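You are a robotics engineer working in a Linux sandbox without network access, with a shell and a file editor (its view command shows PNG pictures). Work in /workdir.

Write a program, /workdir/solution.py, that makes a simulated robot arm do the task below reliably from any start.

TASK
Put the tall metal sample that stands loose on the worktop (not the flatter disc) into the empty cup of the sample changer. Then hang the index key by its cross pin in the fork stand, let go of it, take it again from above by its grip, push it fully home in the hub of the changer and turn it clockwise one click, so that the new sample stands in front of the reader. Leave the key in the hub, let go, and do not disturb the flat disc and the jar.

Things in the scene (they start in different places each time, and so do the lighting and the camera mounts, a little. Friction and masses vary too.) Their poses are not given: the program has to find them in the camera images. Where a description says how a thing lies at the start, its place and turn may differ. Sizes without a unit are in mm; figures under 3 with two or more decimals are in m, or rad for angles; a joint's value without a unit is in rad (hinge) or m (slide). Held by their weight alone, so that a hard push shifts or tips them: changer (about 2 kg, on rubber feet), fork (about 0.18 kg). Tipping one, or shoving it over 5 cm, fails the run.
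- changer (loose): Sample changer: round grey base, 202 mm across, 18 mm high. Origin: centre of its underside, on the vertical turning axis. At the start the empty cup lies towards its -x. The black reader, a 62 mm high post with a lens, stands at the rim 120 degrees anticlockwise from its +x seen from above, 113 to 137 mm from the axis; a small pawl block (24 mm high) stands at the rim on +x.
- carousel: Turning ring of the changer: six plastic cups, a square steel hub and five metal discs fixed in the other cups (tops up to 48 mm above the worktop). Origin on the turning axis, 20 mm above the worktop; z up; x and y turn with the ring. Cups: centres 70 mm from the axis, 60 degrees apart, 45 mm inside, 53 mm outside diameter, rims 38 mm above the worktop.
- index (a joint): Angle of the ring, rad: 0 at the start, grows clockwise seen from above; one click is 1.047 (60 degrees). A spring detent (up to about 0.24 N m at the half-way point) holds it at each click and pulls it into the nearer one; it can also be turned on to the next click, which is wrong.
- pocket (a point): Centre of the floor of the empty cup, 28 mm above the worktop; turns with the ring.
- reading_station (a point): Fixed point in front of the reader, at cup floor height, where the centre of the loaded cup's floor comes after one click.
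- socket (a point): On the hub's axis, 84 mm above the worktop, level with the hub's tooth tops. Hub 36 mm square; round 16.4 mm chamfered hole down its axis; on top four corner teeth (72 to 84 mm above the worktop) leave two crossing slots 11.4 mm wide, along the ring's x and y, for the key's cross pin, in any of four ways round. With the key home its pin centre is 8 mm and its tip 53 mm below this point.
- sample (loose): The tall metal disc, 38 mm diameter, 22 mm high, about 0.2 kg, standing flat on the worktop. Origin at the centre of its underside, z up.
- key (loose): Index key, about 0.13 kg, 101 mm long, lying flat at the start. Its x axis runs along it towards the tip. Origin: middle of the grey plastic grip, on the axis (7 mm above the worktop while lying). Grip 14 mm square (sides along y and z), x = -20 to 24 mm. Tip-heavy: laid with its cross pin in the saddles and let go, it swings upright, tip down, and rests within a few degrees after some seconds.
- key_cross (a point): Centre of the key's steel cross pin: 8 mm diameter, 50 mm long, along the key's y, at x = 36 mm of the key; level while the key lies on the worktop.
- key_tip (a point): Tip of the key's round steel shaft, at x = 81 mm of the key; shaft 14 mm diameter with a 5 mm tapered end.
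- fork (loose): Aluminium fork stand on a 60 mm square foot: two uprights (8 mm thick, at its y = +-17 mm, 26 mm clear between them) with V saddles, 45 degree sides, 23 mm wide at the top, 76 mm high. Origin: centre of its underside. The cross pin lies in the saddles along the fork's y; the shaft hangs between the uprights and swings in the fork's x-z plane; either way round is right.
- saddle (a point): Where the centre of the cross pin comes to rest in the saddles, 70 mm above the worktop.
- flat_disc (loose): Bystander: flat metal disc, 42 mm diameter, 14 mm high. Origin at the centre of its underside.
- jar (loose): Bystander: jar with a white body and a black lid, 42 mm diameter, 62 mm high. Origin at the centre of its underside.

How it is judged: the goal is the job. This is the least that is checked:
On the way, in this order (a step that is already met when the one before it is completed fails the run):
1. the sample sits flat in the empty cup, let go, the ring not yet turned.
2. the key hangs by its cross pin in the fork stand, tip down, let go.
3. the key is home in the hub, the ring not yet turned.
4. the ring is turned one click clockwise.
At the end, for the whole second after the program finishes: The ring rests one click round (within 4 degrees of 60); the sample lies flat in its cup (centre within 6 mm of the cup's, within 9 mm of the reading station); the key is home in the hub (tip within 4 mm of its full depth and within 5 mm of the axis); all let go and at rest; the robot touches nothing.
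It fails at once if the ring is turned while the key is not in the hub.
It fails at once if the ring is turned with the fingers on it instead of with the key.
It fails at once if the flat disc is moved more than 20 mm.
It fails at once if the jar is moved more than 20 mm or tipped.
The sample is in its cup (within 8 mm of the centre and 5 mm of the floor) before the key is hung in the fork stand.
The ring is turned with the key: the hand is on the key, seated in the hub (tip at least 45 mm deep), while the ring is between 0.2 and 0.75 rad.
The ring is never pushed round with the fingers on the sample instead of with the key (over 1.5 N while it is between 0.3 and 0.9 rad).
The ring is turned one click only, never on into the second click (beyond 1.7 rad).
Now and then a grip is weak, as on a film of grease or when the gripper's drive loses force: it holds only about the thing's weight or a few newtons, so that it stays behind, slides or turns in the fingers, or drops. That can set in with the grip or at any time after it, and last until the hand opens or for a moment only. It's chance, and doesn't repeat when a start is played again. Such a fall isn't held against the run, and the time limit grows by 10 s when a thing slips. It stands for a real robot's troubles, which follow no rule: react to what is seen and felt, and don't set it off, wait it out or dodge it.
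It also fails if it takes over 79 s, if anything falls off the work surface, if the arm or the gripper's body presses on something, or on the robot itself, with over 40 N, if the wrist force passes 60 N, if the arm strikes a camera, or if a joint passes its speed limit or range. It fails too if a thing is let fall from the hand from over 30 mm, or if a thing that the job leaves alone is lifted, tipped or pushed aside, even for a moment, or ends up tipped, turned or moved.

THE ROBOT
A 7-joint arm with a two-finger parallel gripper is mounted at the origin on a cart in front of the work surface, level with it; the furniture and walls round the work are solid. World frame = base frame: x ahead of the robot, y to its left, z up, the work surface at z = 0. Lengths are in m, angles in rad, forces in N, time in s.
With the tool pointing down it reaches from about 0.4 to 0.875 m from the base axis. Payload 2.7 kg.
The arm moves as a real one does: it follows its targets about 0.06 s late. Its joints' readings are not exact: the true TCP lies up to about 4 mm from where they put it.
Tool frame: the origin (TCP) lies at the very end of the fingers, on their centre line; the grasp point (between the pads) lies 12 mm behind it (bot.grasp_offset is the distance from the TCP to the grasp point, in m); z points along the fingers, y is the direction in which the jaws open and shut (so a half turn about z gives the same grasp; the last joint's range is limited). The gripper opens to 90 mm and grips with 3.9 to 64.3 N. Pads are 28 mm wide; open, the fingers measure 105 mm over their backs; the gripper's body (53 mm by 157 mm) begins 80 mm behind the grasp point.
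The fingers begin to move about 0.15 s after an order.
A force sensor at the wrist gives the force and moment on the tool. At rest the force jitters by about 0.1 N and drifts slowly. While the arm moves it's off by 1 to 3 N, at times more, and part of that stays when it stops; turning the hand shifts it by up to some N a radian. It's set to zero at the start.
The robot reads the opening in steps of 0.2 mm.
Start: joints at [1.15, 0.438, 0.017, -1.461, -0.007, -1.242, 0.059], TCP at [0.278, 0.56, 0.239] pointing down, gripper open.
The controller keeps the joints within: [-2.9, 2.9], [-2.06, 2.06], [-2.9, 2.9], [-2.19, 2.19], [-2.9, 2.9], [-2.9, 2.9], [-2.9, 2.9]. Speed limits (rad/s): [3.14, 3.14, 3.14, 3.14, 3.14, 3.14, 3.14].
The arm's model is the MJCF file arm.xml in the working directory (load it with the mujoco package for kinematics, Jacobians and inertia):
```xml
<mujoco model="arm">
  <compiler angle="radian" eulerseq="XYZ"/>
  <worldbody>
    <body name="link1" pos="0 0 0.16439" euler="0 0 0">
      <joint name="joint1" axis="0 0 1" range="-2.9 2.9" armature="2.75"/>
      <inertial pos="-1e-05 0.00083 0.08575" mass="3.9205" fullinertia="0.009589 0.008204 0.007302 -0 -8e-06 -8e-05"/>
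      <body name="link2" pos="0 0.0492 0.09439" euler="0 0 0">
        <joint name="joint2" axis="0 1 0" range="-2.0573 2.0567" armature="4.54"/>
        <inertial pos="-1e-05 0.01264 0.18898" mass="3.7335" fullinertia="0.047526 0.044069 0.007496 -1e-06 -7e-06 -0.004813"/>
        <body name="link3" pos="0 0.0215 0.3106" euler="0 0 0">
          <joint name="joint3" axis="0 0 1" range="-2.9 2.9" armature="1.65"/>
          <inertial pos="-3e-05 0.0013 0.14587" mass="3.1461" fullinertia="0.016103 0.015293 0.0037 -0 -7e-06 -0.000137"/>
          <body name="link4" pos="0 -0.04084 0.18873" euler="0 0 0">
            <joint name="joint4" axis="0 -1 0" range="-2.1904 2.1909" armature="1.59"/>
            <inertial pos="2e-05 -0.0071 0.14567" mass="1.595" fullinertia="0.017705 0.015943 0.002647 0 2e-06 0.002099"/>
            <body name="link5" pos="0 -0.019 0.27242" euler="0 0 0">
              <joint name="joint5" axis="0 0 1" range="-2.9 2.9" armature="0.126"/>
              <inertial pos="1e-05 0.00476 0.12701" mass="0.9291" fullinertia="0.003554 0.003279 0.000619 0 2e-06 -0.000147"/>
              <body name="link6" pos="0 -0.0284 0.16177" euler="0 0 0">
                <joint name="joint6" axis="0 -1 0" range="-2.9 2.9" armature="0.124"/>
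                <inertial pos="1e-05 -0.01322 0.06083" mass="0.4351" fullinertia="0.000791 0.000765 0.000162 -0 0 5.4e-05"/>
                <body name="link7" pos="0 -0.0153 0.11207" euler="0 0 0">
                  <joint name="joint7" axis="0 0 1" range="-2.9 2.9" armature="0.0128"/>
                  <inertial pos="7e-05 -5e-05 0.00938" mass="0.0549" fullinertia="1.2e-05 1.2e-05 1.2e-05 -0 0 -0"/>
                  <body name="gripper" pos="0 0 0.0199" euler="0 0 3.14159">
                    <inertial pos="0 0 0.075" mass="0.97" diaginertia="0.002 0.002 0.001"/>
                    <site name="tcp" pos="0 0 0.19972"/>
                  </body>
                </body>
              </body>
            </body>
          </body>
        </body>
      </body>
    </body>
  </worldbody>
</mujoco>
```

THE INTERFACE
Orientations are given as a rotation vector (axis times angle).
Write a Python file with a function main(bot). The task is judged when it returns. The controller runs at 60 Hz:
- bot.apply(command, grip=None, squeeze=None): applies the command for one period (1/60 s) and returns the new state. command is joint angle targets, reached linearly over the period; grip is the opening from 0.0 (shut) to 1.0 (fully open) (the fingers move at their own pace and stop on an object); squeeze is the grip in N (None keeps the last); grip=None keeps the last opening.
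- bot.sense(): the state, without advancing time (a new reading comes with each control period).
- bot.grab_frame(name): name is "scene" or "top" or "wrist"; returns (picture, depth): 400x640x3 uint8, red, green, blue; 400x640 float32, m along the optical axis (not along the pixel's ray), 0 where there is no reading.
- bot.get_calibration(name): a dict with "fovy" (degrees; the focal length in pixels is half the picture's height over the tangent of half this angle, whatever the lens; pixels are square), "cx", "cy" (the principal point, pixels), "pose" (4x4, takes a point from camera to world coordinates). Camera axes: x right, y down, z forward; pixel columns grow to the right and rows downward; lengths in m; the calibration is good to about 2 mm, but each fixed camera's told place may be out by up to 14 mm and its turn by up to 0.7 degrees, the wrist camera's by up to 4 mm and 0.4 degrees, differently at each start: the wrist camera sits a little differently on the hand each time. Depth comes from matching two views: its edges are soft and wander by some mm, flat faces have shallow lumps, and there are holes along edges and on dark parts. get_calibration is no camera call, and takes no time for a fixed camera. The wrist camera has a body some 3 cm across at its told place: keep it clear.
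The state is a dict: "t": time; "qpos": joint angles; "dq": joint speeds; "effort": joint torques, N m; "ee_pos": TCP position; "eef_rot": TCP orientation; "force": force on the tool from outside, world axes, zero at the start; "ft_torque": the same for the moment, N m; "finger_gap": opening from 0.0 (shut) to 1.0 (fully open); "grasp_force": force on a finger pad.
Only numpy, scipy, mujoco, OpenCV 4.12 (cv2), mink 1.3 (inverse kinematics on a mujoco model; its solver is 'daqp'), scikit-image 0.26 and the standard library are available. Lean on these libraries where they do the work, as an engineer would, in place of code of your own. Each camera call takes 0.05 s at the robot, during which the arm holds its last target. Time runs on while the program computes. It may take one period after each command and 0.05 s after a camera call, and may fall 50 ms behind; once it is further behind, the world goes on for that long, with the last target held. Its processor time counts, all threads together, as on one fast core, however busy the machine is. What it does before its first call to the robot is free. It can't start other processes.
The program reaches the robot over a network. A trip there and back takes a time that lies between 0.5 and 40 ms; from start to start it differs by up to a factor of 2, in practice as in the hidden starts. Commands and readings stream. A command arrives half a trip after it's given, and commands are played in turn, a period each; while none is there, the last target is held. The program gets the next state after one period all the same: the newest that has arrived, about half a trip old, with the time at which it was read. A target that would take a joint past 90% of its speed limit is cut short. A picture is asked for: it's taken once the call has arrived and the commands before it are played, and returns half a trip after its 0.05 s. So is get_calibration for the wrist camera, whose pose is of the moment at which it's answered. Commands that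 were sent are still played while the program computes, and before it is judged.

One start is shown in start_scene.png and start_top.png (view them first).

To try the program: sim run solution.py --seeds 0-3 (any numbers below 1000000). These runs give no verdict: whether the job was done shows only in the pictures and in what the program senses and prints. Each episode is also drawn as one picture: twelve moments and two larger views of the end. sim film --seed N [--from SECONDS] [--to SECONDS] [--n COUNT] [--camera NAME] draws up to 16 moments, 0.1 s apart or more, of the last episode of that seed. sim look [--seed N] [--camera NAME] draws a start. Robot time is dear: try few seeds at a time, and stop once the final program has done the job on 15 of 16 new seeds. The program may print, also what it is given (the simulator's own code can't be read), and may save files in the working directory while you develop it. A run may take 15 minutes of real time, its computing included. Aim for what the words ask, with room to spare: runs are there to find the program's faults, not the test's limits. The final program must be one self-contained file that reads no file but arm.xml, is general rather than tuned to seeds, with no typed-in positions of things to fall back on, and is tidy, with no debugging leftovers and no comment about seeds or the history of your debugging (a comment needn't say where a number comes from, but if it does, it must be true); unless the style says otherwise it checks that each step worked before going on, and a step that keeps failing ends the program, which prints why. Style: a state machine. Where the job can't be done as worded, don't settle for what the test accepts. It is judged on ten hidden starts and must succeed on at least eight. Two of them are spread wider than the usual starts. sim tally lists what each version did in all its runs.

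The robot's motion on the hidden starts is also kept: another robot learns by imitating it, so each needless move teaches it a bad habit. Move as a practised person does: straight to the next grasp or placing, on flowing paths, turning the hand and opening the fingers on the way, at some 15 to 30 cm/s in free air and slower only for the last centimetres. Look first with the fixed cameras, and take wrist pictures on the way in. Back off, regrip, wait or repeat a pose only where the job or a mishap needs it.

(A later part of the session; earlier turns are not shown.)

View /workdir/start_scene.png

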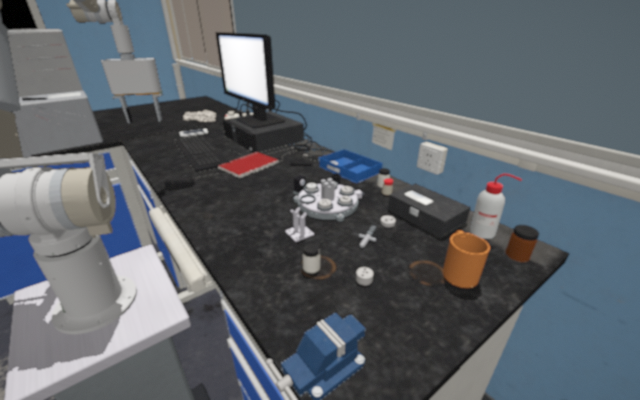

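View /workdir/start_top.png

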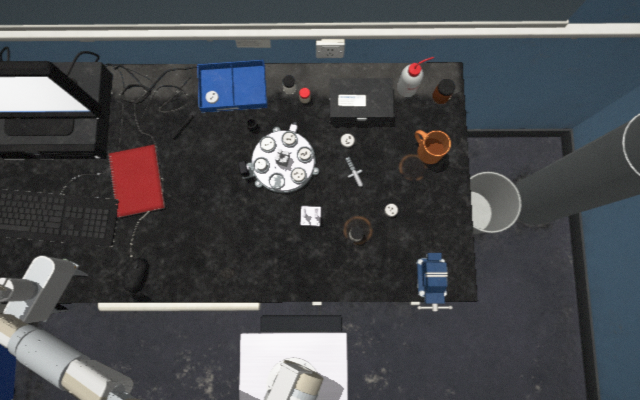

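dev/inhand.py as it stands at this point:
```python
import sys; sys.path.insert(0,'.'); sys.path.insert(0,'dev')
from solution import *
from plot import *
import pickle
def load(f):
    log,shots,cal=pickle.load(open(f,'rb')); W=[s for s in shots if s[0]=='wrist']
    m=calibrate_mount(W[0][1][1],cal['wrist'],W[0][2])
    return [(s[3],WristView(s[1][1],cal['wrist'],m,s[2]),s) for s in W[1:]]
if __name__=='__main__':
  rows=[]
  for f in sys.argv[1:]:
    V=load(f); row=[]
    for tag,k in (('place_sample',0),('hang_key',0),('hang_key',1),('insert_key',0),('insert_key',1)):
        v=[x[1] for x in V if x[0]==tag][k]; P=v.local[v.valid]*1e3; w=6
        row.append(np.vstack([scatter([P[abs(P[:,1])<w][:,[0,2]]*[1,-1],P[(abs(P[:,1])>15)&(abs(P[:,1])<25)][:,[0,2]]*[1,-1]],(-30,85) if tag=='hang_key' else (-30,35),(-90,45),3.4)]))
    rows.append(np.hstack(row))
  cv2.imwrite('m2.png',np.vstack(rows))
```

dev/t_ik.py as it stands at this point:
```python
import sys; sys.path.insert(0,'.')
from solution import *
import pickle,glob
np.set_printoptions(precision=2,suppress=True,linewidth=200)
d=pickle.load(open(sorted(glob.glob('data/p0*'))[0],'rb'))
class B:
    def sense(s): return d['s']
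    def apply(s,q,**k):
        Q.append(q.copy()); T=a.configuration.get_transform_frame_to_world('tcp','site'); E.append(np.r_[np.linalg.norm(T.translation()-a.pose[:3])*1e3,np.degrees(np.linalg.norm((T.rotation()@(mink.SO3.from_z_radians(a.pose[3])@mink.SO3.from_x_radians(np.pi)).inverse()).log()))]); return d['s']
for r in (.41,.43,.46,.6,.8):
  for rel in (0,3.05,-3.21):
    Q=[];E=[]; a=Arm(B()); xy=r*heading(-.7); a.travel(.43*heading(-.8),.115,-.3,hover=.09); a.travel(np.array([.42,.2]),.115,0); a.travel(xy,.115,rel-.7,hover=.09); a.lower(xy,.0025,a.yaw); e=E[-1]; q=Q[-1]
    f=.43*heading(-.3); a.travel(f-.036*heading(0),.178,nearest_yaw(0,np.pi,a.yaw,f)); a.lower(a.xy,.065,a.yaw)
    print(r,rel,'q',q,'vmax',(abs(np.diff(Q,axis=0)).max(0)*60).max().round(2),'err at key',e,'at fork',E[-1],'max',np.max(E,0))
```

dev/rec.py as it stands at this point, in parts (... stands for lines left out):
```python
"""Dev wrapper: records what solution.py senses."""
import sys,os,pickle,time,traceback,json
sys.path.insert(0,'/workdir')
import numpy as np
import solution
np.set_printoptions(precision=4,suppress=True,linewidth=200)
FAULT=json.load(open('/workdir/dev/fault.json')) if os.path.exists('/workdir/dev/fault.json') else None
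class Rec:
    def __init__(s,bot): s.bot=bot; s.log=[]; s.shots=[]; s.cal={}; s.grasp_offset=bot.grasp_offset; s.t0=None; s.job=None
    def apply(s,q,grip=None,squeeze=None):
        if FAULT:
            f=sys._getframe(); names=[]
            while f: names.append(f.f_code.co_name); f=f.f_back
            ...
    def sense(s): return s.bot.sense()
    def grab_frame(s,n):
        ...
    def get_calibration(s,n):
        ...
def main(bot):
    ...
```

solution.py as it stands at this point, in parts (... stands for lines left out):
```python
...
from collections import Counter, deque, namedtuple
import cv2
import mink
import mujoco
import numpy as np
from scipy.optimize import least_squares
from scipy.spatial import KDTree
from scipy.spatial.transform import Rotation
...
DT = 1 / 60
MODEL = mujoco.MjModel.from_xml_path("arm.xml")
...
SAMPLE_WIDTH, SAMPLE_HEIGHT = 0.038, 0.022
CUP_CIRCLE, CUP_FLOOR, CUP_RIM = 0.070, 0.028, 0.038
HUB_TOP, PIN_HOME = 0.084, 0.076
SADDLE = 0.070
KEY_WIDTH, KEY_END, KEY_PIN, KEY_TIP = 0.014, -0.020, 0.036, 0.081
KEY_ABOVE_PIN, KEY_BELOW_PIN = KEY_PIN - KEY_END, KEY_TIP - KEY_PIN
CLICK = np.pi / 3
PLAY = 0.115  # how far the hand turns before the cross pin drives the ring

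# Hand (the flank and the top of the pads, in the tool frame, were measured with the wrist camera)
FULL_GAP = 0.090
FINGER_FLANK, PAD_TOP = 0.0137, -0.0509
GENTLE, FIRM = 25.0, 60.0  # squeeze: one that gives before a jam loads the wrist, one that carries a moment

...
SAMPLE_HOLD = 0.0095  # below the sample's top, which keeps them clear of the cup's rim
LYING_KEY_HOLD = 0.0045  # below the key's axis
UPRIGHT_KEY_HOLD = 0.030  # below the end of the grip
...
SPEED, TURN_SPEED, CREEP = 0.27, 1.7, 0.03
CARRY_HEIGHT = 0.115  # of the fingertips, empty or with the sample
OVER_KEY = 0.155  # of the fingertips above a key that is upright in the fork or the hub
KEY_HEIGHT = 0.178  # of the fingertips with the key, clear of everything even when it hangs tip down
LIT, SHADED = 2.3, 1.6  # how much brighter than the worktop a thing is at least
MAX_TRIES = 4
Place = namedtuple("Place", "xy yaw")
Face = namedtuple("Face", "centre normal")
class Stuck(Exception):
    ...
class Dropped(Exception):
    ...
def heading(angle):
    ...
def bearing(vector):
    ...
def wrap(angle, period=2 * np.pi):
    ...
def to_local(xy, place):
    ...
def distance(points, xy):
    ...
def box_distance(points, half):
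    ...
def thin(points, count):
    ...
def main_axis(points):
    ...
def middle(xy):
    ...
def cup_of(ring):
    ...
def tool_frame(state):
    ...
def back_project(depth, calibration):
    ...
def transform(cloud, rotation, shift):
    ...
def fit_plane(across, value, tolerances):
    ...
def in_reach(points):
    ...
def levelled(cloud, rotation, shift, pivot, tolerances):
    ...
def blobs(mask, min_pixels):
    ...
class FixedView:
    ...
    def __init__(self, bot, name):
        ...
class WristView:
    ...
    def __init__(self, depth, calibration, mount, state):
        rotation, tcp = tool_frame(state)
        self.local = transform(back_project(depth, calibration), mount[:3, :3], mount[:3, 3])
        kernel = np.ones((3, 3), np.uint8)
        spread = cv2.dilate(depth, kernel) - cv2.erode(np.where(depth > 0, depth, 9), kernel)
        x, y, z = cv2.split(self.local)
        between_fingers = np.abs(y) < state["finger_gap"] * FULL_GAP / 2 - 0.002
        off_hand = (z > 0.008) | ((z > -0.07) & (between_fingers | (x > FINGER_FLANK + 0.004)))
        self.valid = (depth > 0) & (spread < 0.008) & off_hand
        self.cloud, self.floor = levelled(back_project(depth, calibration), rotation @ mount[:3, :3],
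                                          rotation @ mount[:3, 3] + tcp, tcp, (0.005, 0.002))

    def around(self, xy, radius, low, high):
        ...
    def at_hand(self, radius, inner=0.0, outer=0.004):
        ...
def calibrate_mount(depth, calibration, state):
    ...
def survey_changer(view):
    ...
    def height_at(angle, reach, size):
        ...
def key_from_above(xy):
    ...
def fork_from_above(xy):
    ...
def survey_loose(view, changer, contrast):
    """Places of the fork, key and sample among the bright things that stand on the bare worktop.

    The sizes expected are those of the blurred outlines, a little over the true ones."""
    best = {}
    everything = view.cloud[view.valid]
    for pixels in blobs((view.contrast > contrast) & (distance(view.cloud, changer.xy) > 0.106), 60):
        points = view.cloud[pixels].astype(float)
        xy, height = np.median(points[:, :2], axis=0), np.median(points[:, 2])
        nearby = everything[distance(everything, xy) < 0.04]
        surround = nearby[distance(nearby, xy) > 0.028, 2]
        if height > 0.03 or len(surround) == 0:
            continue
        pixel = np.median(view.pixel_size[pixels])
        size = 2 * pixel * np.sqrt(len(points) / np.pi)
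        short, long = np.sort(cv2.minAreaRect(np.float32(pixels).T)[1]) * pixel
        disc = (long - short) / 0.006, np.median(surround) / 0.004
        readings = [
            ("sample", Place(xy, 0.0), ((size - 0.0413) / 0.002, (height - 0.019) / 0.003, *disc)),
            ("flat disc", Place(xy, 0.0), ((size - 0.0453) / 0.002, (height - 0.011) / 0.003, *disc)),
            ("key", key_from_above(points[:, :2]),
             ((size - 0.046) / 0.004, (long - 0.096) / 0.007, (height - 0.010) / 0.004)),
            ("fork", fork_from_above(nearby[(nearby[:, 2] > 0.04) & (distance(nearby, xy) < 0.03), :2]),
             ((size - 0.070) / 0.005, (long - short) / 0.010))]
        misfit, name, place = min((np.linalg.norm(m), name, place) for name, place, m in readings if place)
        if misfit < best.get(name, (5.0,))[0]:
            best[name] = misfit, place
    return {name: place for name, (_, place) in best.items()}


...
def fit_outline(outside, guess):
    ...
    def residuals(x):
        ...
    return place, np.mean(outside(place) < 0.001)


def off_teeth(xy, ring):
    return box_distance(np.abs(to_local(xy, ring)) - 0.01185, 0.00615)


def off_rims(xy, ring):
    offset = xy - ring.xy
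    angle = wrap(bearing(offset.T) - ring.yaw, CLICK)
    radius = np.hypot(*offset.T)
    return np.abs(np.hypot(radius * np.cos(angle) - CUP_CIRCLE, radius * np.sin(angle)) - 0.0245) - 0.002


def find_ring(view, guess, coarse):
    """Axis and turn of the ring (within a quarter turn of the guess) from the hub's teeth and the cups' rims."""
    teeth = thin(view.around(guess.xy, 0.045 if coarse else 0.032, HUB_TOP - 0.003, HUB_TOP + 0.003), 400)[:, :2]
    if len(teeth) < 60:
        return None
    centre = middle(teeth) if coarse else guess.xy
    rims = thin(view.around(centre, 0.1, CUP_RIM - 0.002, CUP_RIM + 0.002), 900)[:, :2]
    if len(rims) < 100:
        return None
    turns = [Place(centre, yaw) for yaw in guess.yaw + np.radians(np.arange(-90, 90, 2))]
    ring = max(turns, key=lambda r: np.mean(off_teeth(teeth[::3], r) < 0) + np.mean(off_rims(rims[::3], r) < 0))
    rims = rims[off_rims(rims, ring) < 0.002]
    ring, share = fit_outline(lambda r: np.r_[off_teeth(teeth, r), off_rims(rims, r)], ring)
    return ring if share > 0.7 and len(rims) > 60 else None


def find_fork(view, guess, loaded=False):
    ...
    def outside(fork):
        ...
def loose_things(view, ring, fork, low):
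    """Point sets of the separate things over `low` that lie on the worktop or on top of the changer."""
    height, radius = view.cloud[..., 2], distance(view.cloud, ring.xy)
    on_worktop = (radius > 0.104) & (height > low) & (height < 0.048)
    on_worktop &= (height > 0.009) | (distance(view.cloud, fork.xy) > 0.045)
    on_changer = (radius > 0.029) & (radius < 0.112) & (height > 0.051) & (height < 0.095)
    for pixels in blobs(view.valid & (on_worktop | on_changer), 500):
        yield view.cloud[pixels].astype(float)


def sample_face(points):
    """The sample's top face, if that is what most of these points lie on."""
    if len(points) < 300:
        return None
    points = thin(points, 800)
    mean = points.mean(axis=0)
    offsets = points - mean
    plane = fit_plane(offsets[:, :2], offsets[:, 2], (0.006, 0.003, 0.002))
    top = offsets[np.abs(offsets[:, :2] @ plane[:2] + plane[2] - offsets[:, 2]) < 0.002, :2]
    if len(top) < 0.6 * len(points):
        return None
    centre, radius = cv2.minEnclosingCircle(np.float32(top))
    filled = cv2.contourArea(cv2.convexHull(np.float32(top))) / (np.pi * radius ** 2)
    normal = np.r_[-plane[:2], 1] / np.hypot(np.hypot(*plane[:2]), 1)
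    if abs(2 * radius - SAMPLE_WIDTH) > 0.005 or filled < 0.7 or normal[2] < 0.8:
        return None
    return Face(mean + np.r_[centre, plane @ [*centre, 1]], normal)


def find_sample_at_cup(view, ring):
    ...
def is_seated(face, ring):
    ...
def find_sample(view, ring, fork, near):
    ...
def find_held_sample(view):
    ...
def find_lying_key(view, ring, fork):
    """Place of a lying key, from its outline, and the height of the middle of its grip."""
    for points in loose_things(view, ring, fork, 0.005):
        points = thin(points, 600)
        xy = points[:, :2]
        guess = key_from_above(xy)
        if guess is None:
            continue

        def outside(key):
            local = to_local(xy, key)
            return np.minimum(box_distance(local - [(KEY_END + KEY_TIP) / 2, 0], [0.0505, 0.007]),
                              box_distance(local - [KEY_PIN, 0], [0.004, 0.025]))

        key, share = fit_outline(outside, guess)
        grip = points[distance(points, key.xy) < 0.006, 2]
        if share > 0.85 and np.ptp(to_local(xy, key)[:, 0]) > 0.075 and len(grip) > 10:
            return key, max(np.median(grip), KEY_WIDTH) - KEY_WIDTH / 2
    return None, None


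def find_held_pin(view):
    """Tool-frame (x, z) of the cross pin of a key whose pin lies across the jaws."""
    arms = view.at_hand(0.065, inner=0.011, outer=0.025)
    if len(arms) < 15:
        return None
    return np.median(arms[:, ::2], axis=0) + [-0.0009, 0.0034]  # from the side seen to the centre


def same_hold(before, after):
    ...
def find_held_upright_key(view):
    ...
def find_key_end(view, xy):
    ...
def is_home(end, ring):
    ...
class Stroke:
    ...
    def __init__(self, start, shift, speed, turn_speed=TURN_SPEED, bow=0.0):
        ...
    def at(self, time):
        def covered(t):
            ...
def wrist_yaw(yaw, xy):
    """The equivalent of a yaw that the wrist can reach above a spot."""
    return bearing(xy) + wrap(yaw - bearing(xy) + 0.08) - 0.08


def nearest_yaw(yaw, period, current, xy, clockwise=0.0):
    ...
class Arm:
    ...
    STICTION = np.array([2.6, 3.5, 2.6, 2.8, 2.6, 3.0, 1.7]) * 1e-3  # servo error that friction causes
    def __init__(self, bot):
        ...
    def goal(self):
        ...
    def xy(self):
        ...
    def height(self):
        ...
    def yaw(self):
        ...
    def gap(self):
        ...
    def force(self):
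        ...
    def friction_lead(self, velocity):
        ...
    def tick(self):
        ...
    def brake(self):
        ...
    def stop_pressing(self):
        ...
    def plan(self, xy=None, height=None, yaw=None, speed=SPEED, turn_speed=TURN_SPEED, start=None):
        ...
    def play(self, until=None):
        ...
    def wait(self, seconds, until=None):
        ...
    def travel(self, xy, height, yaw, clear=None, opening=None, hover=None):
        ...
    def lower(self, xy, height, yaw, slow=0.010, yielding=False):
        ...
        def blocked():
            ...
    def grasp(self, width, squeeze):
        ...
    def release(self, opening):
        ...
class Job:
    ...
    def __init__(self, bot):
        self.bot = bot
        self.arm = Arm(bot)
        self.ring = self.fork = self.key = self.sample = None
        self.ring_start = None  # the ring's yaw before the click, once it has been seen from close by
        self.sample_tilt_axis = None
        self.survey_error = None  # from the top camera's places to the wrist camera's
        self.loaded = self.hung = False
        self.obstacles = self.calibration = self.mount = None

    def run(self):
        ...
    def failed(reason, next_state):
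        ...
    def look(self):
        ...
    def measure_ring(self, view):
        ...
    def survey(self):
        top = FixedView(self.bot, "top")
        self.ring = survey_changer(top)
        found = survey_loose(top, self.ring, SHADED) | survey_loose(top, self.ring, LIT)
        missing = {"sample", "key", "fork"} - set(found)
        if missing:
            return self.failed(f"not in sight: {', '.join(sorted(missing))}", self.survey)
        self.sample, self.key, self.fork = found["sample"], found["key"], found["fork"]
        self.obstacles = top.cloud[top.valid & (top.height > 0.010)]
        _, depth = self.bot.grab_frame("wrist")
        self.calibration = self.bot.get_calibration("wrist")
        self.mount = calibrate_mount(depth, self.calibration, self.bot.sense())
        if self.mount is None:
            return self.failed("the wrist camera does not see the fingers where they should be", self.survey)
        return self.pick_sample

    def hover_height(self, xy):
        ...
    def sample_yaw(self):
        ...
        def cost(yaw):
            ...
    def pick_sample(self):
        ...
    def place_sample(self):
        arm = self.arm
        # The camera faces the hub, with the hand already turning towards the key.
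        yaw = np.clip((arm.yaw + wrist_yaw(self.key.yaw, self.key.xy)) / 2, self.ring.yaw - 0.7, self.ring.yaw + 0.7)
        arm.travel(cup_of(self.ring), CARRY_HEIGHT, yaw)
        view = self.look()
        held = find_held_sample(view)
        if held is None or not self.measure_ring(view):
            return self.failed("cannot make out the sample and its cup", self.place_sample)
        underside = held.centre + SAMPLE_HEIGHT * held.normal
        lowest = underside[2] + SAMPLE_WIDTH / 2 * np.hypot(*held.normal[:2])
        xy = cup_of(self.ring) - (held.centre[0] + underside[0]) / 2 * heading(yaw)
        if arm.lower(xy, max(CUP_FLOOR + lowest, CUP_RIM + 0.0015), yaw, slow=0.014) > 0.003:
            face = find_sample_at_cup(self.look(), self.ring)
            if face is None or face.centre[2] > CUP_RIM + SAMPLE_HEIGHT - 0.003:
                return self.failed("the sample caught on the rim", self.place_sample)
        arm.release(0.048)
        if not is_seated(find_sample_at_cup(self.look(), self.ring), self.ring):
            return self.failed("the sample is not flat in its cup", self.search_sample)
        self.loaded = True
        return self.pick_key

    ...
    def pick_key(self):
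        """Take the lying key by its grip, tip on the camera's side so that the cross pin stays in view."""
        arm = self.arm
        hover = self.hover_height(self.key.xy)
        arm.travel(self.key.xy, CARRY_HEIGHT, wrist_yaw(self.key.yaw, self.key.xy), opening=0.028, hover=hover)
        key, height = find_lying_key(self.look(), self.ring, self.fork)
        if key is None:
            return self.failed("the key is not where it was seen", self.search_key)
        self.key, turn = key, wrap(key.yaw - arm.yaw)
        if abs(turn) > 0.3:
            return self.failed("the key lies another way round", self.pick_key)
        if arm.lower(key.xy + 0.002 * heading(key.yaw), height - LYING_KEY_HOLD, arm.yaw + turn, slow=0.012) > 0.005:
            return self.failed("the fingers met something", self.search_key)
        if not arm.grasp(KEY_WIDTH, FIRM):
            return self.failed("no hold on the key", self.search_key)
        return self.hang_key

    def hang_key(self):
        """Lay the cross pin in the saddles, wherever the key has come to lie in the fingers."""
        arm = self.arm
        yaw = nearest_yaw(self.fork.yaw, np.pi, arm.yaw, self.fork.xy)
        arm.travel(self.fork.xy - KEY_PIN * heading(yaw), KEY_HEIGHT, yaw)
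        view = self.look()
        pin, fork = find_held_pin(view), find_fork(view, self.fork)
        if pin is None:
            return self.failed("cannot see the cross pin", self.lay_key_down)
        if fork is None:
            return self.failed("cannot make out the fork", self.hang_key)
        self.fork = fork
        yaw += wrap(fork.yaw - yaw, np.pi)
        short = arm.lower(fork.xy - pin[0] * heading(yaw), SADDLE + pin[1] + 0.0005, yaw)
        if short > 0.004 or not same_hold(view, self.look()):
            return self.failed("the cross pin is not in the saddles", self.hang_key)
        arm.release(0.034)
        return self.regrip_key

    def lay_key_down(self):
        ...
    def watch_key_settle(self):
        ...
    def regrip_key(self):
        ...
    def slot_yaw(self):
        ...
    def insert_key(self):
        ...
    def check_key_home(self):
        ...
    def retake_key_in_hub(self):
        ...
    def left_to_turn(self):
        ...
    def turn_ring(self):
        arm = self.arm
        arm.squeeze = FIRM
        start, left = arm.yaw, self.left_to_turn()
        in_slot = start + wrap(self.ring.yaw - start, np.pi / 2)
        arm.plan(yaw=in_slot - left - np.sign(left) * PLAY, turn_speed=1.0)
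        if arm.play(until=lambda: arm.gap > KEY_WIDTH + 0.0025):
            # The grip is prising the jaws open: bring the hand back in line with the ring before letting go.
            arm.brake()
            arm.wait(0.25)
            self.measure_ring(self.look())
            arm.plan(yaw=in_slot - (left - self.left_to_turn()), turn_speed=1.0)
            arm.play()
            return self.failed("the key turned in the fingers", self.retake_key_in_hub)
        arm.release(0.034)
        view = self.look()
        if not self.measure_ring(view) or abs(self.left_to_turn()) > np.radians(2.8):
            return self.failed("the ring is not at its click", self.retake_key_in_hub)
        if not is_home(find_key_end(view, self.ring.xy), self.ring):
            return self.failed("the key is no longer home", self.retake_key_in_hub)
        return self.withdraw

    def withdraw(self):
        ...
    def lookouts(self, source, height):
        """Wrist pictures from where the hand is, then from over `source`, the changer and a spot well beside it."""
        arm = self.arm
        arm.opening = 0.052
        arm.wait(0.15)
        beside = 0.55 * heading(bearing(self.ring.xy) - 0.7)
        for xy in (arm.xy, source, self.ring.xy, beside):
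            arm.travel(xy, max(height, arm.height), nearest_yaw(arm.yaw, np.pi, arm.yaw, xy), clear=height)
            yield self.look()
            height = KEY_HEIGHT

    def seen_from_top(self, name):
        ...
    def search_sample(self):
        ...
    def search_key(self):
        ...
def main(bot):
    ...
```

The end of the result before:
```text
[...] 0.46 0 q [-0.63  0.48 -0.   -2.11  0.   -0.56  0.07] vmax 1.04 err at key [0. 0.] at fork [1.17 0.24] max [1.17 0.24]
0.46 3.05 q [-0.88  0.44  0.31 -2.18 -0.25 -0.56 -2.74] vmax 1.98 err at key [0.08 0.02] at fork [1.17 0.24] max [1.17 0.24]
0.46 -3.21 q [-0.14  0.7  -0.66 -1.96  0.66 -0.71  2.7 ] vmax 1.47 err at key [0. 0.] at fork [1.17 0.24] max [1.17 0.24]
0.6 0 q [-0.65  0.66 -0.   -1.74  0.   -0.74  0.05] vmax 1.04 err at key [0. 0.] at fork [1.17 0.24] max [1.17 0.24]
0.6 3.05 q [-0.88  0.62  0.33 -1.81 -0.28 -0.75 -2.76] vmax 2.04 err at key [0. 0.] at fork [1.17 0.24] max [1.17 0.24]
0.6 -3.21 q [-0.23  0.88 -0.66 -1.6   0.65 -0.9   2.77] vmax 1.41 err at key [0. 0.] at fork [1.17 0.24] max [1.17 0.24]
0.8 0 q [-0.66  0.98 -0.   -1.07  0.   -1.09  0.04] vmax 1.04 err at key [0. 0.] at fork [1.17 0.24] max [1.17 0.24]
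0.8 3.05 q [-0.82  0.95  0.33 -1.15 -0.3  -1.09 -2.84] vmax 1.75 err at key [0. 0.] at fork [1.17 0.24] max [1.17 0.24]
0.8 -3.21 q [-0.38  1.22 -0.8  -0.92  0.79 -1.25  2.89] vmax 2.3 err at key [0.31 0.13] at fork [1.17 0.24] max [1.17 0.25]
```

```bash
cd /workdir; python - <<'E'
s=open('solution.py').read()
def rep(a,b):
    global s
    assert a in s,a; s=s.replace(a,b)
rep("(5.0,))[0]","(4.0,))[0]")
rep('''    return bearing(xy) + wrap(yaw - bearing(xy) + 0.08) - 0.08''','''    bias = np.interp(np.hypot(*xy), [0.43, 0.47], [0.25, 0.08])  # near the base the elbow can only help clockwise
    return bearing(xy) + wrap(yaw - bearing(xy) + bias) - bias''')
open('solution.py','w').write(s)
E
sed -i 's/for rel in (0,3.05,-3.21)/for rel in np.array([3.13,-3.13])-np.interp(r,[.43,.47],[.25,.08])/; s/(.41,.43,.46,.6,.8)/(.41,.43,.45,.47)/' dev/t_ik.py; python dev/t_ik.py; rm data/r_*
echo '[{"state":"place_sample","after":0.8,"dur":0.2,"grip":41},{"state":"hang_key","after":2.45,"dur":9,"squeeze":3.9},{"state":"turn_ring","after":0.6,"dur":9,"squeeze":3.9}]' > dev/fault.json; sim run dev/rec.py --seeds 10
echo '[{"state":"place_sample","after":1.55,"dur":0.2,"grip":41},{"state":"insert_key","after":1.2,"dur":0.3,"grip":17}]' > dev/fault.json; sim run dev/rec.py --seeds 11
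```

```text
0.41 2.88 q [-0.51  0.45 -0.13 -2.18  0.1  -0.54 -2.89] vmax 2.1 err at key [4.85 1.09] at fork [1.17 0.24] max [4.85 1.09]
0.41 -3.38 q [ 0.02  0.78 -0.88 -2.05  0.9  -0.76  2.65] vmax 1.49 err at key [0. 0.] at fork [1.17 0.24] max [1.17 0.24]
0.43 2.88 q [-0.61  0.44 -0.01 -2.18  0.01 -0.53 -2.81] vmax 2.01 err at key [0.5  0.11] at fork [1.17 0.24] max [1.17 0.24]
0.43 -3.38 q [ 0.01  0.8  -0.88 -2.    0.9  -0.79  2.66] vmax 1.48 err at key [0. 0.] at fork [1.17 0.24] max [1.17 0.24]
0.45 2.965 q [-0.79  0.44  0.19 -2.18 -0.16 -0.54 -2.74] vmax 2.0 err at key [0.09 0.02] at fork [1.17 0.24] max [1.17 0.24]
0.45 -3.295 q [-0.07  0.75 -0.77 -1.97  0.78 -0.75  2.68] vmax 1.47 err at key [0. 0.] at fork [1.17 0.24] max [1.17 0.24]
0.47 3.05 q [-0.9   0.45  0.33 -2.16 -0.26 -0.57 -2.73] vmax 1.99 err at key [0. 0.] at fork [1.17 0.24] max [1.17 0.24]
0.47 -3.21 q [-0.15  0.71 -0.66 -1.94  0.66 -0.72  2.7 ] vmax 1.46 err at key [0. 0.] at fork [1.17 0.24] max [1.17 0.24]
seed 10: ran (34.93 s, 0.1 s of it while the program computed)
  peaks (forces smoothed over 0.04 s; joint_speed as a share of its limit): {'wrist_N': 7.17, 'joint_speed': 0.55}
  printed:
      0.0 s  survey
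      0.0 s  pick_sample
      5.5 s  place_sample
             it slipped out of the fingers
      6.8 s  search_sample
      7.3 s  pick_sample
      9.7 s  place_sample
     13.0 s  pick_key
     16.9 s  hang_key
     20.5 s  regrip_key
     23.7 s  insert_key
     27.7 s  turn_ring
             the key turned in the fingers
     29.7 s  retake_key_in_hub
     31.2 s  turn_ring
     33.0 s  withdraw
    Done: the ring has turned 58.1 degrees.
    saved data/r_879315.pkl
seed 10 drawn, picture: /workdir/pics/film_33_10.png
1 run
seed 11: ran (27.09 s, 0.17 s of it while the program computed)
  peaks (forces smoothed over 0.04 s; joint_speed as a share of its limit): {'wrist_N': 5.54, 'joint_speed': 0.61}
  printed:
      0.0 s  survey
      0.0 s  pick_sample
      4.8 s  place_sample
             cannot make out the sample and its cup
      6.7 s  place_sample
             it slipped out of the fingers
      6.8 s  search_sample
      7.4 s  pick_key
     11.4 s  hang_key
     15.1 s  regrip_key
     18.2 s  insert_key
             it slipped out of the fingers
     20.0 s  search_key
    Stopped: the key is nowhere to be seen in a place where it can be taken.
    saved data/r_883017.pkl
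seed 11 drawn, picture: /workdir/pics/film_34_11.png
1 run
```

View /workdir/pics/film_34_11.png

```bash
cd /workdir; python - <<'E'
import sys; sys.path.insert(0,'.'); sys.path.insert(0,'dev')
from inhand import *
V=load('data/r_883017.pkl'); r=[]
for tag,v,s in V:
    if tag=='lookouts':
        z=cv2.applyColorMap(np.clip((v.cloud[...,2]+.005)/.1*255,0,255).astype(np.uint8),cv2.COLORMAP_TURBO); z[~v.valid]=0; r.append(np.hstack([s[1][0][...,::-1],z]))
cv2.imwrite('m.png',np.vstack(r[:4]))
E
```

View /workdir/m.png

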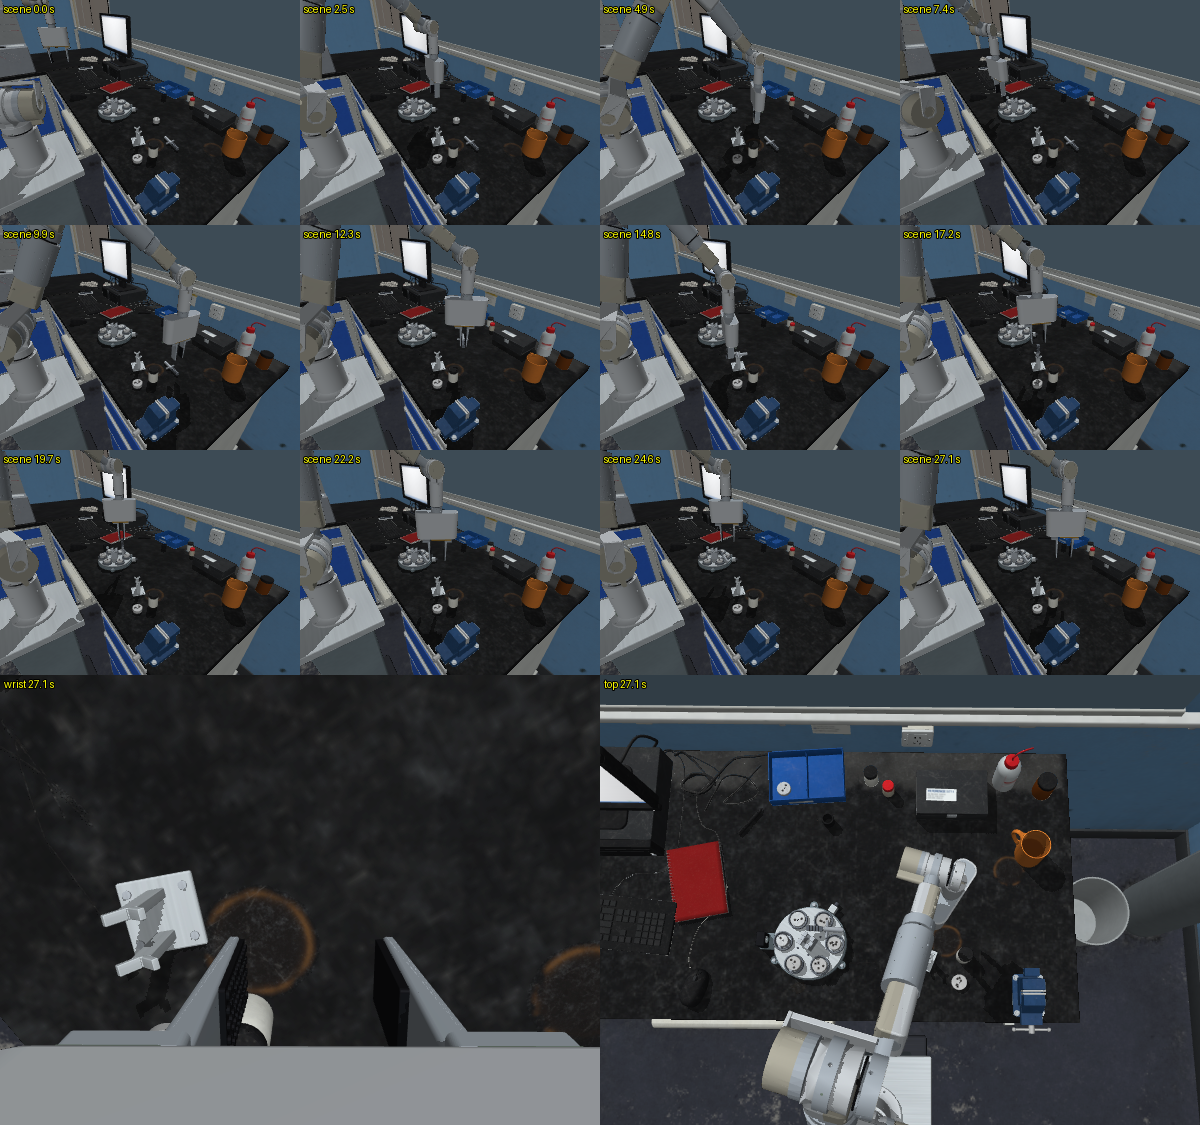

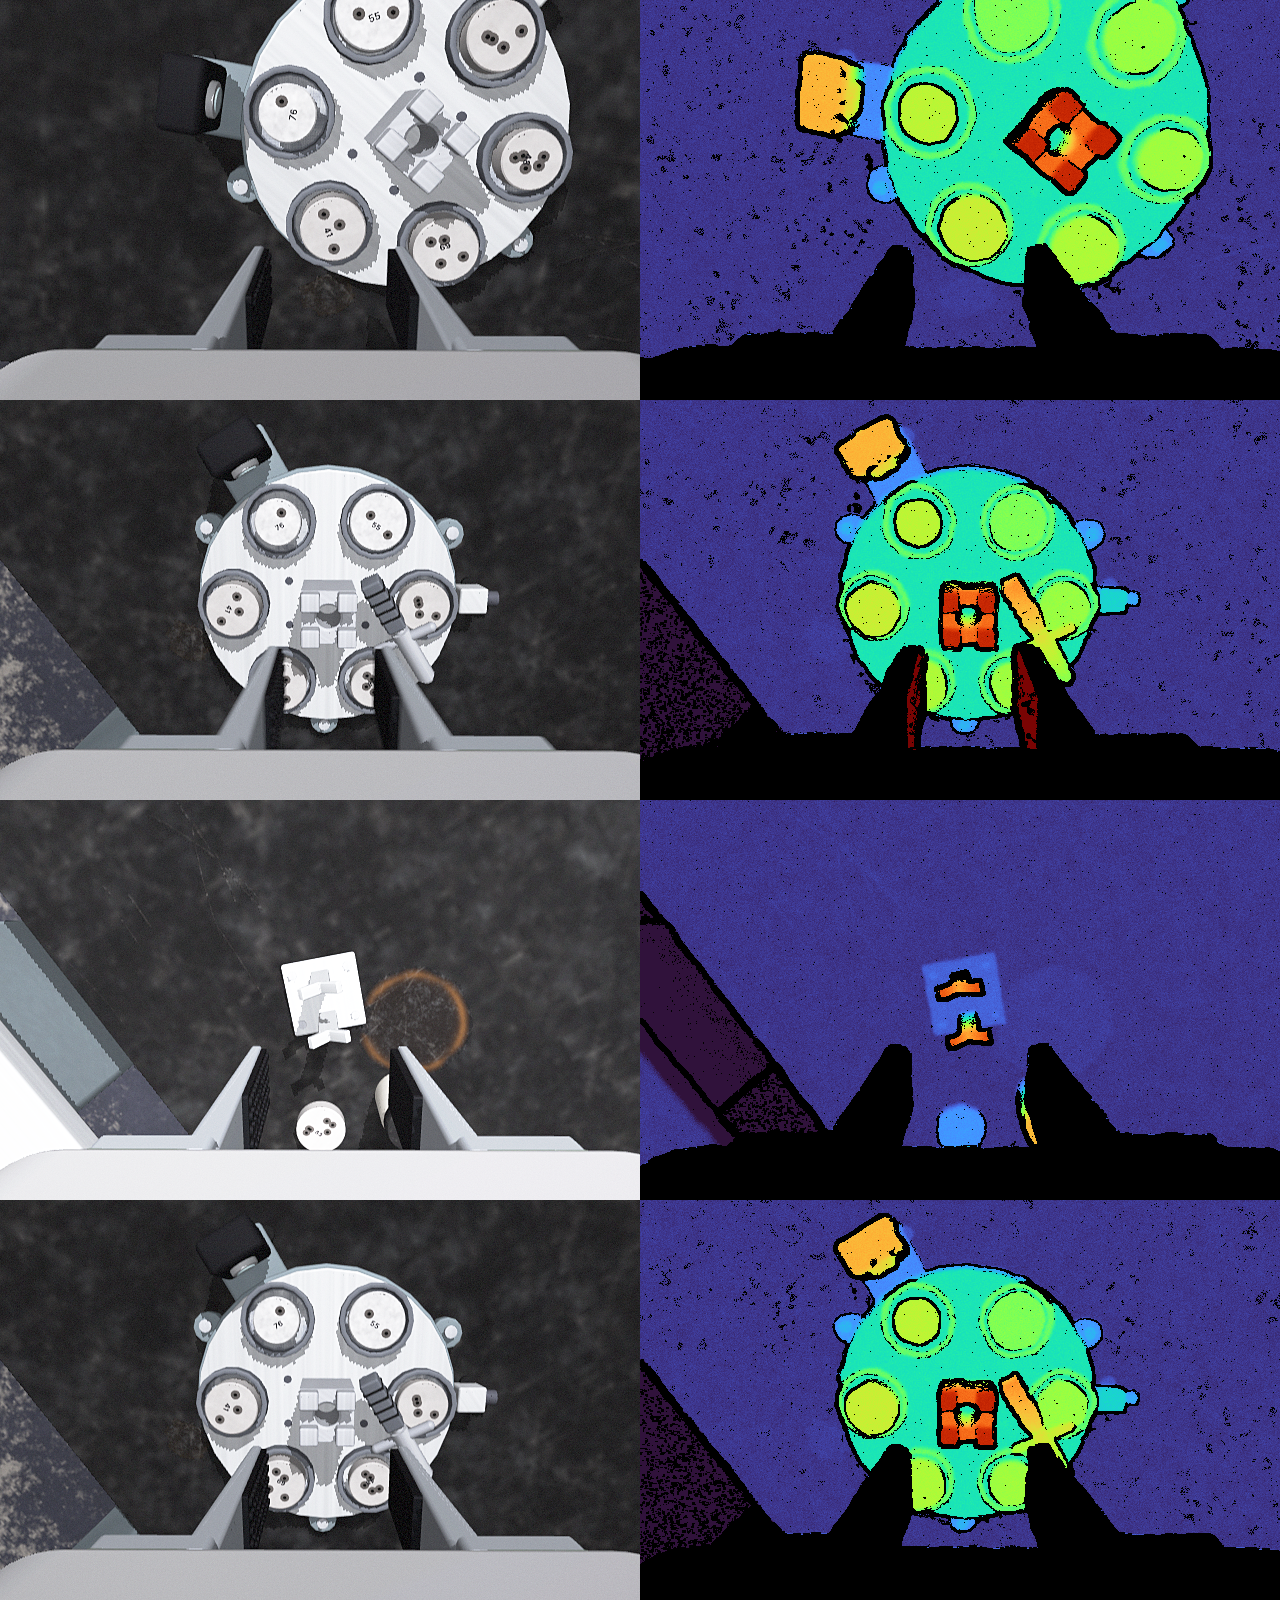

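```bash
cd /workdir; python - <<'E'
s=open('solution.py').read()
def rep(a,b):
    global s
    assert a in s,a; s=s.replace(a,b)
def put(a,b,new):
    global s
    i=s.index(a); j=s.index(b,i); s=s[:i]+new+s[j:]
put("def off_rims","def find_ring",'''def from_cups(xy, ring):
    """Distance from the centre of the nearest cup."""
    offset = xy - ring.xy
    angle = wrap(bearing(offset.T) - ring.yaw, CLICK)
    radius = np.hypot(*offset.T)
    return np.hypot(radius * np.cos(angle) - CUP_CIRCLE, radius * np.sin(angle))


def off_rims(xy, ring):
    return np.abs(from_cups(xy, ring) - 0.0245) - 0.002


def changer_ceiling(xy, ring):
    """A height just over the changer's own parts (plate, rims, discs, hub) at each point."""
    cups = from_cups(xy, ring)
    hub = box_distance(to_local(xy, ring), 0.018) < 0.003
    return np.select([hub, cups < 0.0225, cups < 0.030], [HUB_TOP, CUP_FLOOR + SAMPLE_HEIGHT, CUP_RIM], CUP_FLOOR) + 0.003


''')
put("    on_worktop = (radius","\n\ndef sample_face",'''    loose = view.valid & (radius > 0.104) & (height > low) & (height < 0.048)
    loose &= (height > 0.009) | (distance(view.cloud, fork.xy) > 0.045)
    over_ring = view.valid & (radius < 0.11) & (height > CUP_FLOOR) & (height < 0.11)
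    loose[over_ring] |= height[over_ring] > changer_ceiling(view.cloud[over_ring][:, :2], ring)
    for pixels in blobs(loose, 400):
        yield view.cloud[pixels].astype(float)
''')
rep("np.ptp(to_local(xy, key)[:, 0]) > 0.075","np.ptp(to_local(xy, key)[:, 0]) > 0.065")
rep('''def find_held_pin(view):''','''def choose_key_hold(view, key, height):
    """Spot along a lying key's grip and opening that leave the fingers room, and the height of what is near them."""
    points = view.around(key.xy, 0.05, height - 0.002, 0.1)
    local = to_local(points[:, :2], key)
    beside = np.abs(local[:, 1]) > 0.0095
    points, local = points[beside], local[beside]

    def gaps(along, opening):
        return box_distance(np.abs(local - [along, 0]) - [0, opening / 2 + 0.005], [0.014, 0.005])

    holds = [(along, opening) for opening in (0.028, 0.020) for along in (0.002, -0.007, 0.007)]
    along, opening = max(holds, key=lambda hold: gaps(*hold).min(initial=0.004))
    return key.xy + along * heading(key.yaw), opening, points[gaps(along, opening) < 0.004, 2].max(initial=0.0)


def find_held_pin(view):''')
put("        key, height = find_lying_key(self.look()","        if key is None","        view = self.look()\n        key, height = find_lying_key(view, self.ring, self.fork)\n")
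put("        if arm.lower(key.xy + 0.002","            return self.failed",'''        xy, arm.opening, nearby = choose_key_hold(view, key, height)
        height -= LYING_KEY_HOLD
        if arm.lower(xy, height, arm.yaw + turn, slow=max(0.012, nearby + 0.005 - height)) > 0.005:
''')
put("        arm.opening = 0.052\n        arm.wait(0.15)","            yield self.look()",'''        arm.release(0.052)
        arm.plan(height=max(height, arm.height))
        arm.play()
        yield self.look()
        for spot in (source, self.ring.xy, 0.55 * heading(bearing(self.ring.xy) - 0.7)):
            # Stopping short of the spot puts it in the part of the picture that the fingers leave free.
            yaw = nearest_yaw(arm.yaw, np.pi, arm.yaw, spot)
            xy = spot - 0.06 * heading(yaw)
            arm.travel(xy * max(1, 0.42 / np.hypot(*xy)), KEY_HEIGHT, yaw)
''')
rep("            yield self.look()\n            height = KEY_HEIGHT\n","            yield self.look()\n")
rep("np.sign(left) * PLAY, turn","np.sign(left) * self.play, turn")
rep('''            return self.failed("the ring is not at its click"''','''            self.play += np.clip(np.sign(left) * self.left_to_turn(), -0.04, 0.04)
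            return self.failed("the ring is not at its click"''')
rep("        self.sample_tilt_axis = None\n","        self.play = PLAY\n        self.sample_tilt_axis = None\n")
rep("PLAY = 0.115","PLAY = 0.12")
open('solution.py','w').write(s)
E
python - <<'E'
import sys; sys.path.insert(0,'/workdir'); sys.path.insert(0,'/workdir/dev')
import os; os.chdir('/workdir')
from inhand import *
import time
np.set_printoptions(precision=4,suppress=True)
V=load('data/r_883017.pkl'); L=[x[1] for x in V if x[0]=='lookouts']
ring=find_ring(L[0],Place(np.array([.45,.16]),-.5),True); print(ring); fork=Place(np.array([.4,-.14]),0)
for v in L:
    t=time.process_time(); k=find_lying_key(v,ring,fork); print(k,[len(p) for p in loose_things(v,ring,fork,.005)],time.process_time()-t, k[0] and choose_key_hold(v,*k),find_sample(v,ring,fork,ring.xy))
import glob
for f in glob.glob('data/old/r_*')+['data/r_879315.pkl']:
    v=[x[1] for x in load(f) if x[0]=='pick_key'][0]; k=find_lying_key(v,Place(np.array([.6,.5]),0),Place(np.array([0,0.]),0)); h=choose_key_hold(v,*k); print(to_local(h[0],k[0]),h[1:])
E
sim run dev/rec.py --seeds 11
```

```text
Place(xy=array([0.4487, 0.1737]), yaw=np.float64(-0.5674172970002858))
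(None, None) [1428, 468] 0.02945635999999996 None Face(centre=array([0.391 , 0.209 , 0.0507]), normal=array([-0.0026, -0.0002,  1.    ]))
(None, None) [777, 1899, 669] 0.03336539000000016 None Face(centre=array([0.391 , 0.2087, 0.0507]), normal=array([0.0058, 0.0104, 0.9999]))
(None, None) [1641] 0.022136100000000214 None None
(Place(xy=array([0.4837, 0.1611]), yaw=np.float64(-1.5695460032506687)), np.float64(0.056951171934604645)) [832, 1526, 670] 0.0434178999999999 (array([0.4837, 0.1541]), 0.02, np.float64(0.08546718209981918)) Face(centre=array([0.3913, 0.2091, 0.0507]), normal=array([-0.0067,  0.0019,  1.    ]))
(None, None) [531, 480] 0.01048256000000003 None None
[ 0.002 -0.   ] (0.028, np.float64(0.0))
[0.002 0.   ] (0.028, np.float64(0.0))
[ 0.002 -0.   ] (0.028, np.float64(0.0))
[ 0.007 -0.   ] (0.028, np.float64(0.0))
seed 11: ran (41.33 s, 0.17 s of it while the program computed)
  peaks (forces smoothed over 0.04 s; joint_speed as a share of its limit): {'wrist_N': 13.48, 'joint_speed': 0.64}
  printed:
      0.0 s  survey
      0.0 s  pick_sample
      4.8 s  place_sample
             cannot make out the sample and its cup
      6.7 s  place_sample
             it slipped out of the fingers
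      6.8 s  search_sample
      7.7 s  pick_key
     11.8 s  hang_key
     15.4 s  regrip_key
     18.6 s  insert_key
             it slipped out of the fingers
     20.3 s  search_key
     21.3 s  pick_key
     25.9 s  hang_key
     29.9 s  regrip_key
     33.1 s  insert_key
     37.4 s  turn_ring
     39.3 s  withdraw
    Done: the ring has turned 60.8 degrees.
    saved data/r_891699.pkl
seed 11 drawn, picture: /workdir/pics/film_35_11.png
1 run
```

```bash
cd /workdir; python - <<'E'
import sys; sys.path.insert(0,'/workdir'); sys.path.insert(0,'/workdir/dev')
from inhand import *
np.set_printoptions(precision=1,suppress=True)
v=[x[1] for x in load('data/r_879315.pkl') if x[0]=='pick_key'][0]; k,h=find_lying_key(v,Place(np.array([.6,.5]),0),Place(np.array([0,0.]),0))
p=v.around(k.xy,.05,h-.002,.1); l=to_local(p[:,:2],k); m=(abs(l[:,1])>.0095)&(l[:,0]<.028); print(np.c_[l,p[:,2]][m]*1e3)
E
sed -n '/^class Job/,$p' solution.py | awk 'length>120' ; awk 'length>120{print FILENAME": "FNR}' solution.py
```

View /workdir/pics/film_35_11.png

```text
[[-13.6  35.1   7.8]
 [-15.   19.8   5.3]
 [-15.   35.8   7.6]
 [-19.1 -36.9   7.8]
 [-23.7  19.5   5.2]
 [-39.2 -18.1   6.5]]
solution.py: 357
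```

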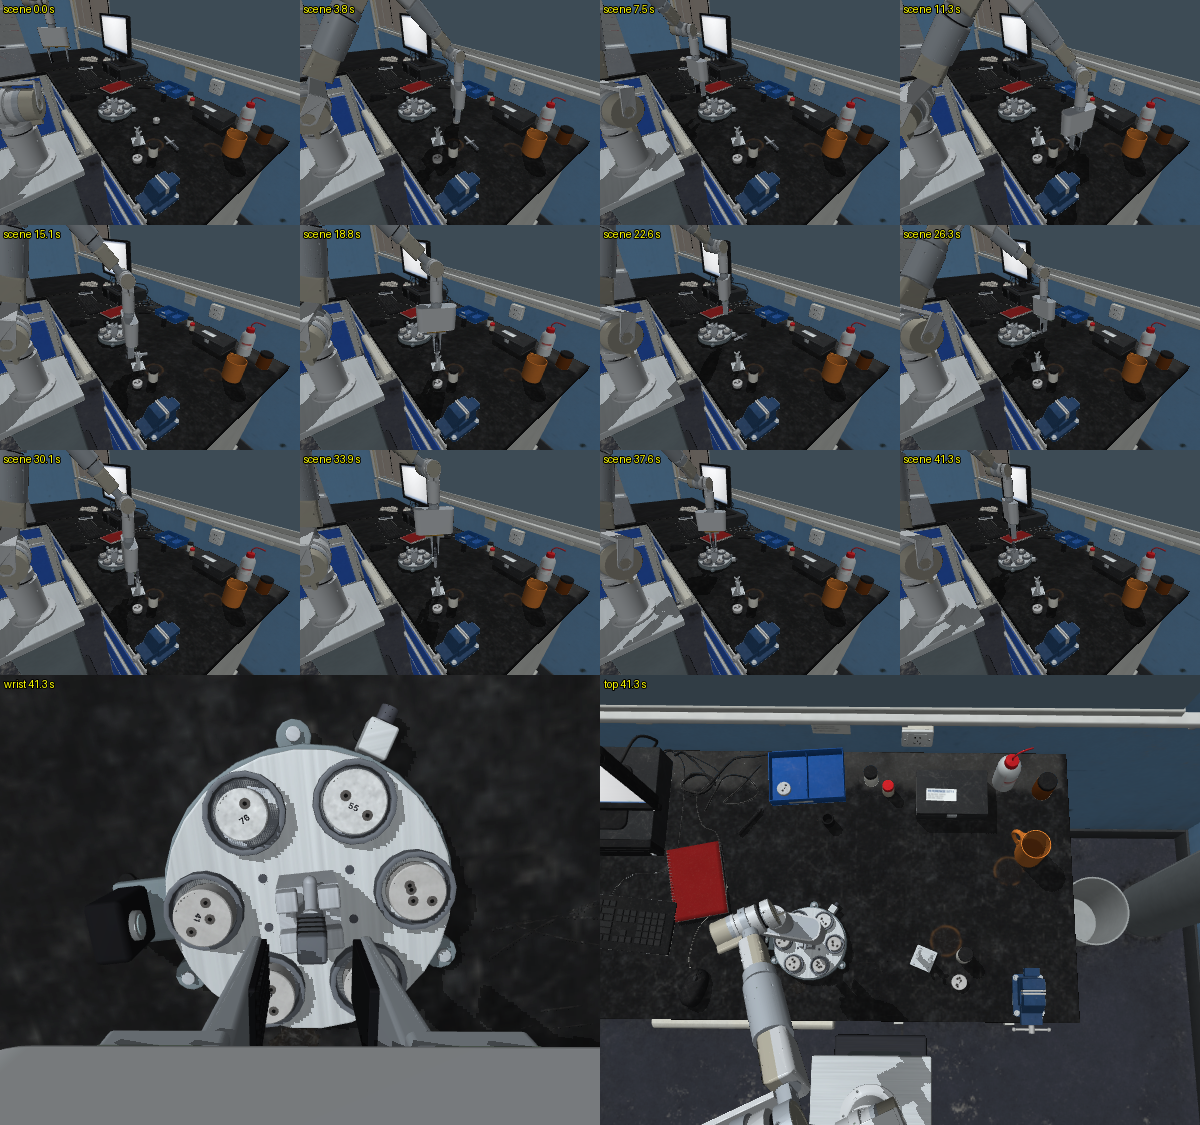

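```bash
cd /workdir; python - <<'E'
s=open('solution.py').read()
def rep(a,b):
    global s
    assert a in s,a; s=s.replace(a,b)
rep('''        self.valid = (depth > 0) & (spread < 0.008) & off_hand
''','''        usable = (depth > 0) & (spread < 0.008) & off_hand
        self.valid = usable & (cv2.boxFilter(usable.astype(np.uint8), -1, (3, 3), normalize=False) >= 5)
''')
rep('''    return np.select([hub, cups < 0.0225, cups < 0.030], [HUB_TOP, CUP_FLOOR + SAMPLE_HEIGHT, CUP_RIM], CUP_FLOOR) + 0.003''','''    tops = [HUB_TOP, CUP_FLOOR + SAMPLE_HEIGHT, CUP_RIM]
    return np.select([hub, cups < 0.0225, cups < 0.030], tops, CUP_FLOOR) + 0.003''')
open('solution.py','w').write(s)
E
python - <<'E'
import sys,glob; sys.path.insert(0,'/workdir'); sys.path.insert(0,'/workdir/dev')
from inhand import *
for f in glob.glob('data/old/r_*')+glob.glob('data/r_*'):
    V=load(f); v=[x[1] for x in V if x[0]=='pick_key'][0]; k=find_lying_key(v,Place(np.array([.6,.5]),0),Place(np.array([0,0.]),0)); h=choose_key_hold(v,*k); print(to_local(h[0],k[0]).round(4),h[1:],[len(x[1].at_hand(.065,.011,.025)) for x in V if x[0]=='hang_key'])
E
echo '[{"state":"place_sample","after":1.75,"dur":0.2,"grip":41},{"state":"insert_key","after":1.3,"dur":0.3,"grip":17}]' > dev/fault.json; sim run dev/rec.py --seeds 12-14
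```

```text
[ 0.002 -0.   ] (0.028, np.float64(0.0)) [829, 2788]
[ 0.002 -0.   ] (0.028, np.float64(0.0)) [852, 3177]
[ 0.002 -0.   ] (0.028, np.float64(0.0)) [949, 3565]
[0.002 0.   ] (0.028, np.float64(0.0)) [806, 2696]
[ 0.002 -0.   ] (0.028, np.float64(0.0)) [894, 2995, 881, 3139]
[ 0.007 -0.   ] (0.028, np.float64(0.0)) [922, 3008]
seed 12: ran (38.55 s, 0.12 s of it while the program computed)
  peaks (forces smoothed over 0.04 s; joint_speed as a share of its limit): {'wrist_N': 9.4, 'joint_speed': 0.59}
  printed:
      0.0 s  survey
      0.0 s  pick_sample
      5.0 s  place_sample
             it slipped out of the fingers
      7.2 s  search_sample
      8.1 s  pick_key
     11.3 s  hang_key
     14.7 s  regrip_key
     17.9 s  insert_key
             cannot make out the key and the hub
     19.7 s  insert_key
             it slipped out of the fingers
     19.8 s  search_key
     20.8 s  pick_key
     23.7 s  hang_key
     27.3 s  regrip_key
     30.5 s  insert_key
     34.7 s  turn_ring
     36.6 s  withdraw
    Done: the ring has turned 60.0 degrees.
    saved data/r_898303.pkl
seed 13: ran (27.09 s, 0.12 s of it while the program computed)
  peaks (forces smoothed over 0.04 s; joint_speed as a share of its limit): {'wrist_N': 4.21, 'joint_speed': 0.56}
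  printed:
      0.0 s  survey
      0.0 s  pick_sample
      4.9 s  place_sample
             it slipped out of the fingers
      7.1 s  search_sample
      8.1 s  pick_key
     12.0 s  hang_key
     15.7 s  regrip_key
     18.9 s  insert_key
             it slipped out of the fingers
     20.7 s  search_key
     21.7 s  retake_key_in_hub
     23.3 s  turn_ring
     25.1 s  withdraw
    Done: the ring has turned 61.5 degrees.
    saved data/r_897111.pkl
seed 14: ran (38.7 s, 0.15 s of it while the program computed)
  peaks (forces smoothed over 0.04 s; joint_speed as a share of its limit): {'wrist_N': 10.3, 'joint_speed': 0.54}
  printed:
      0.0 s  survey
      0.0 s  pick_sample
      5.0 s  place_sample
             it slipped out of the fingers
      7.3 s  search_sample
      8.1 s  pick_key
     11.6 s  hang_key
     15.3 s  regrip_key
     18.5 s  insert_key
             cannot make out the key and the hub
     20.3 s  insert_key
             it slipped out of the fingers
     20.4 s  search_key
     21.4 s  pick_key
     24.4 s  hang_key
     27.5 s  regrip_key
     30.7 s  insert_key
     34.8 s  turn_ring
     36.7 s  withdraw
    Done: the ring has turned 62.4 degrees.
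    saved data/r_898445.pkl
seed 12 drawn, picture: /workdir/pics/film_38_12.png
seed 13 drawn, picture: /workdir/pics/film_38_13.png
seed 14 drawn, picture: /workdir/pics/film_38_14.png
3 run
```

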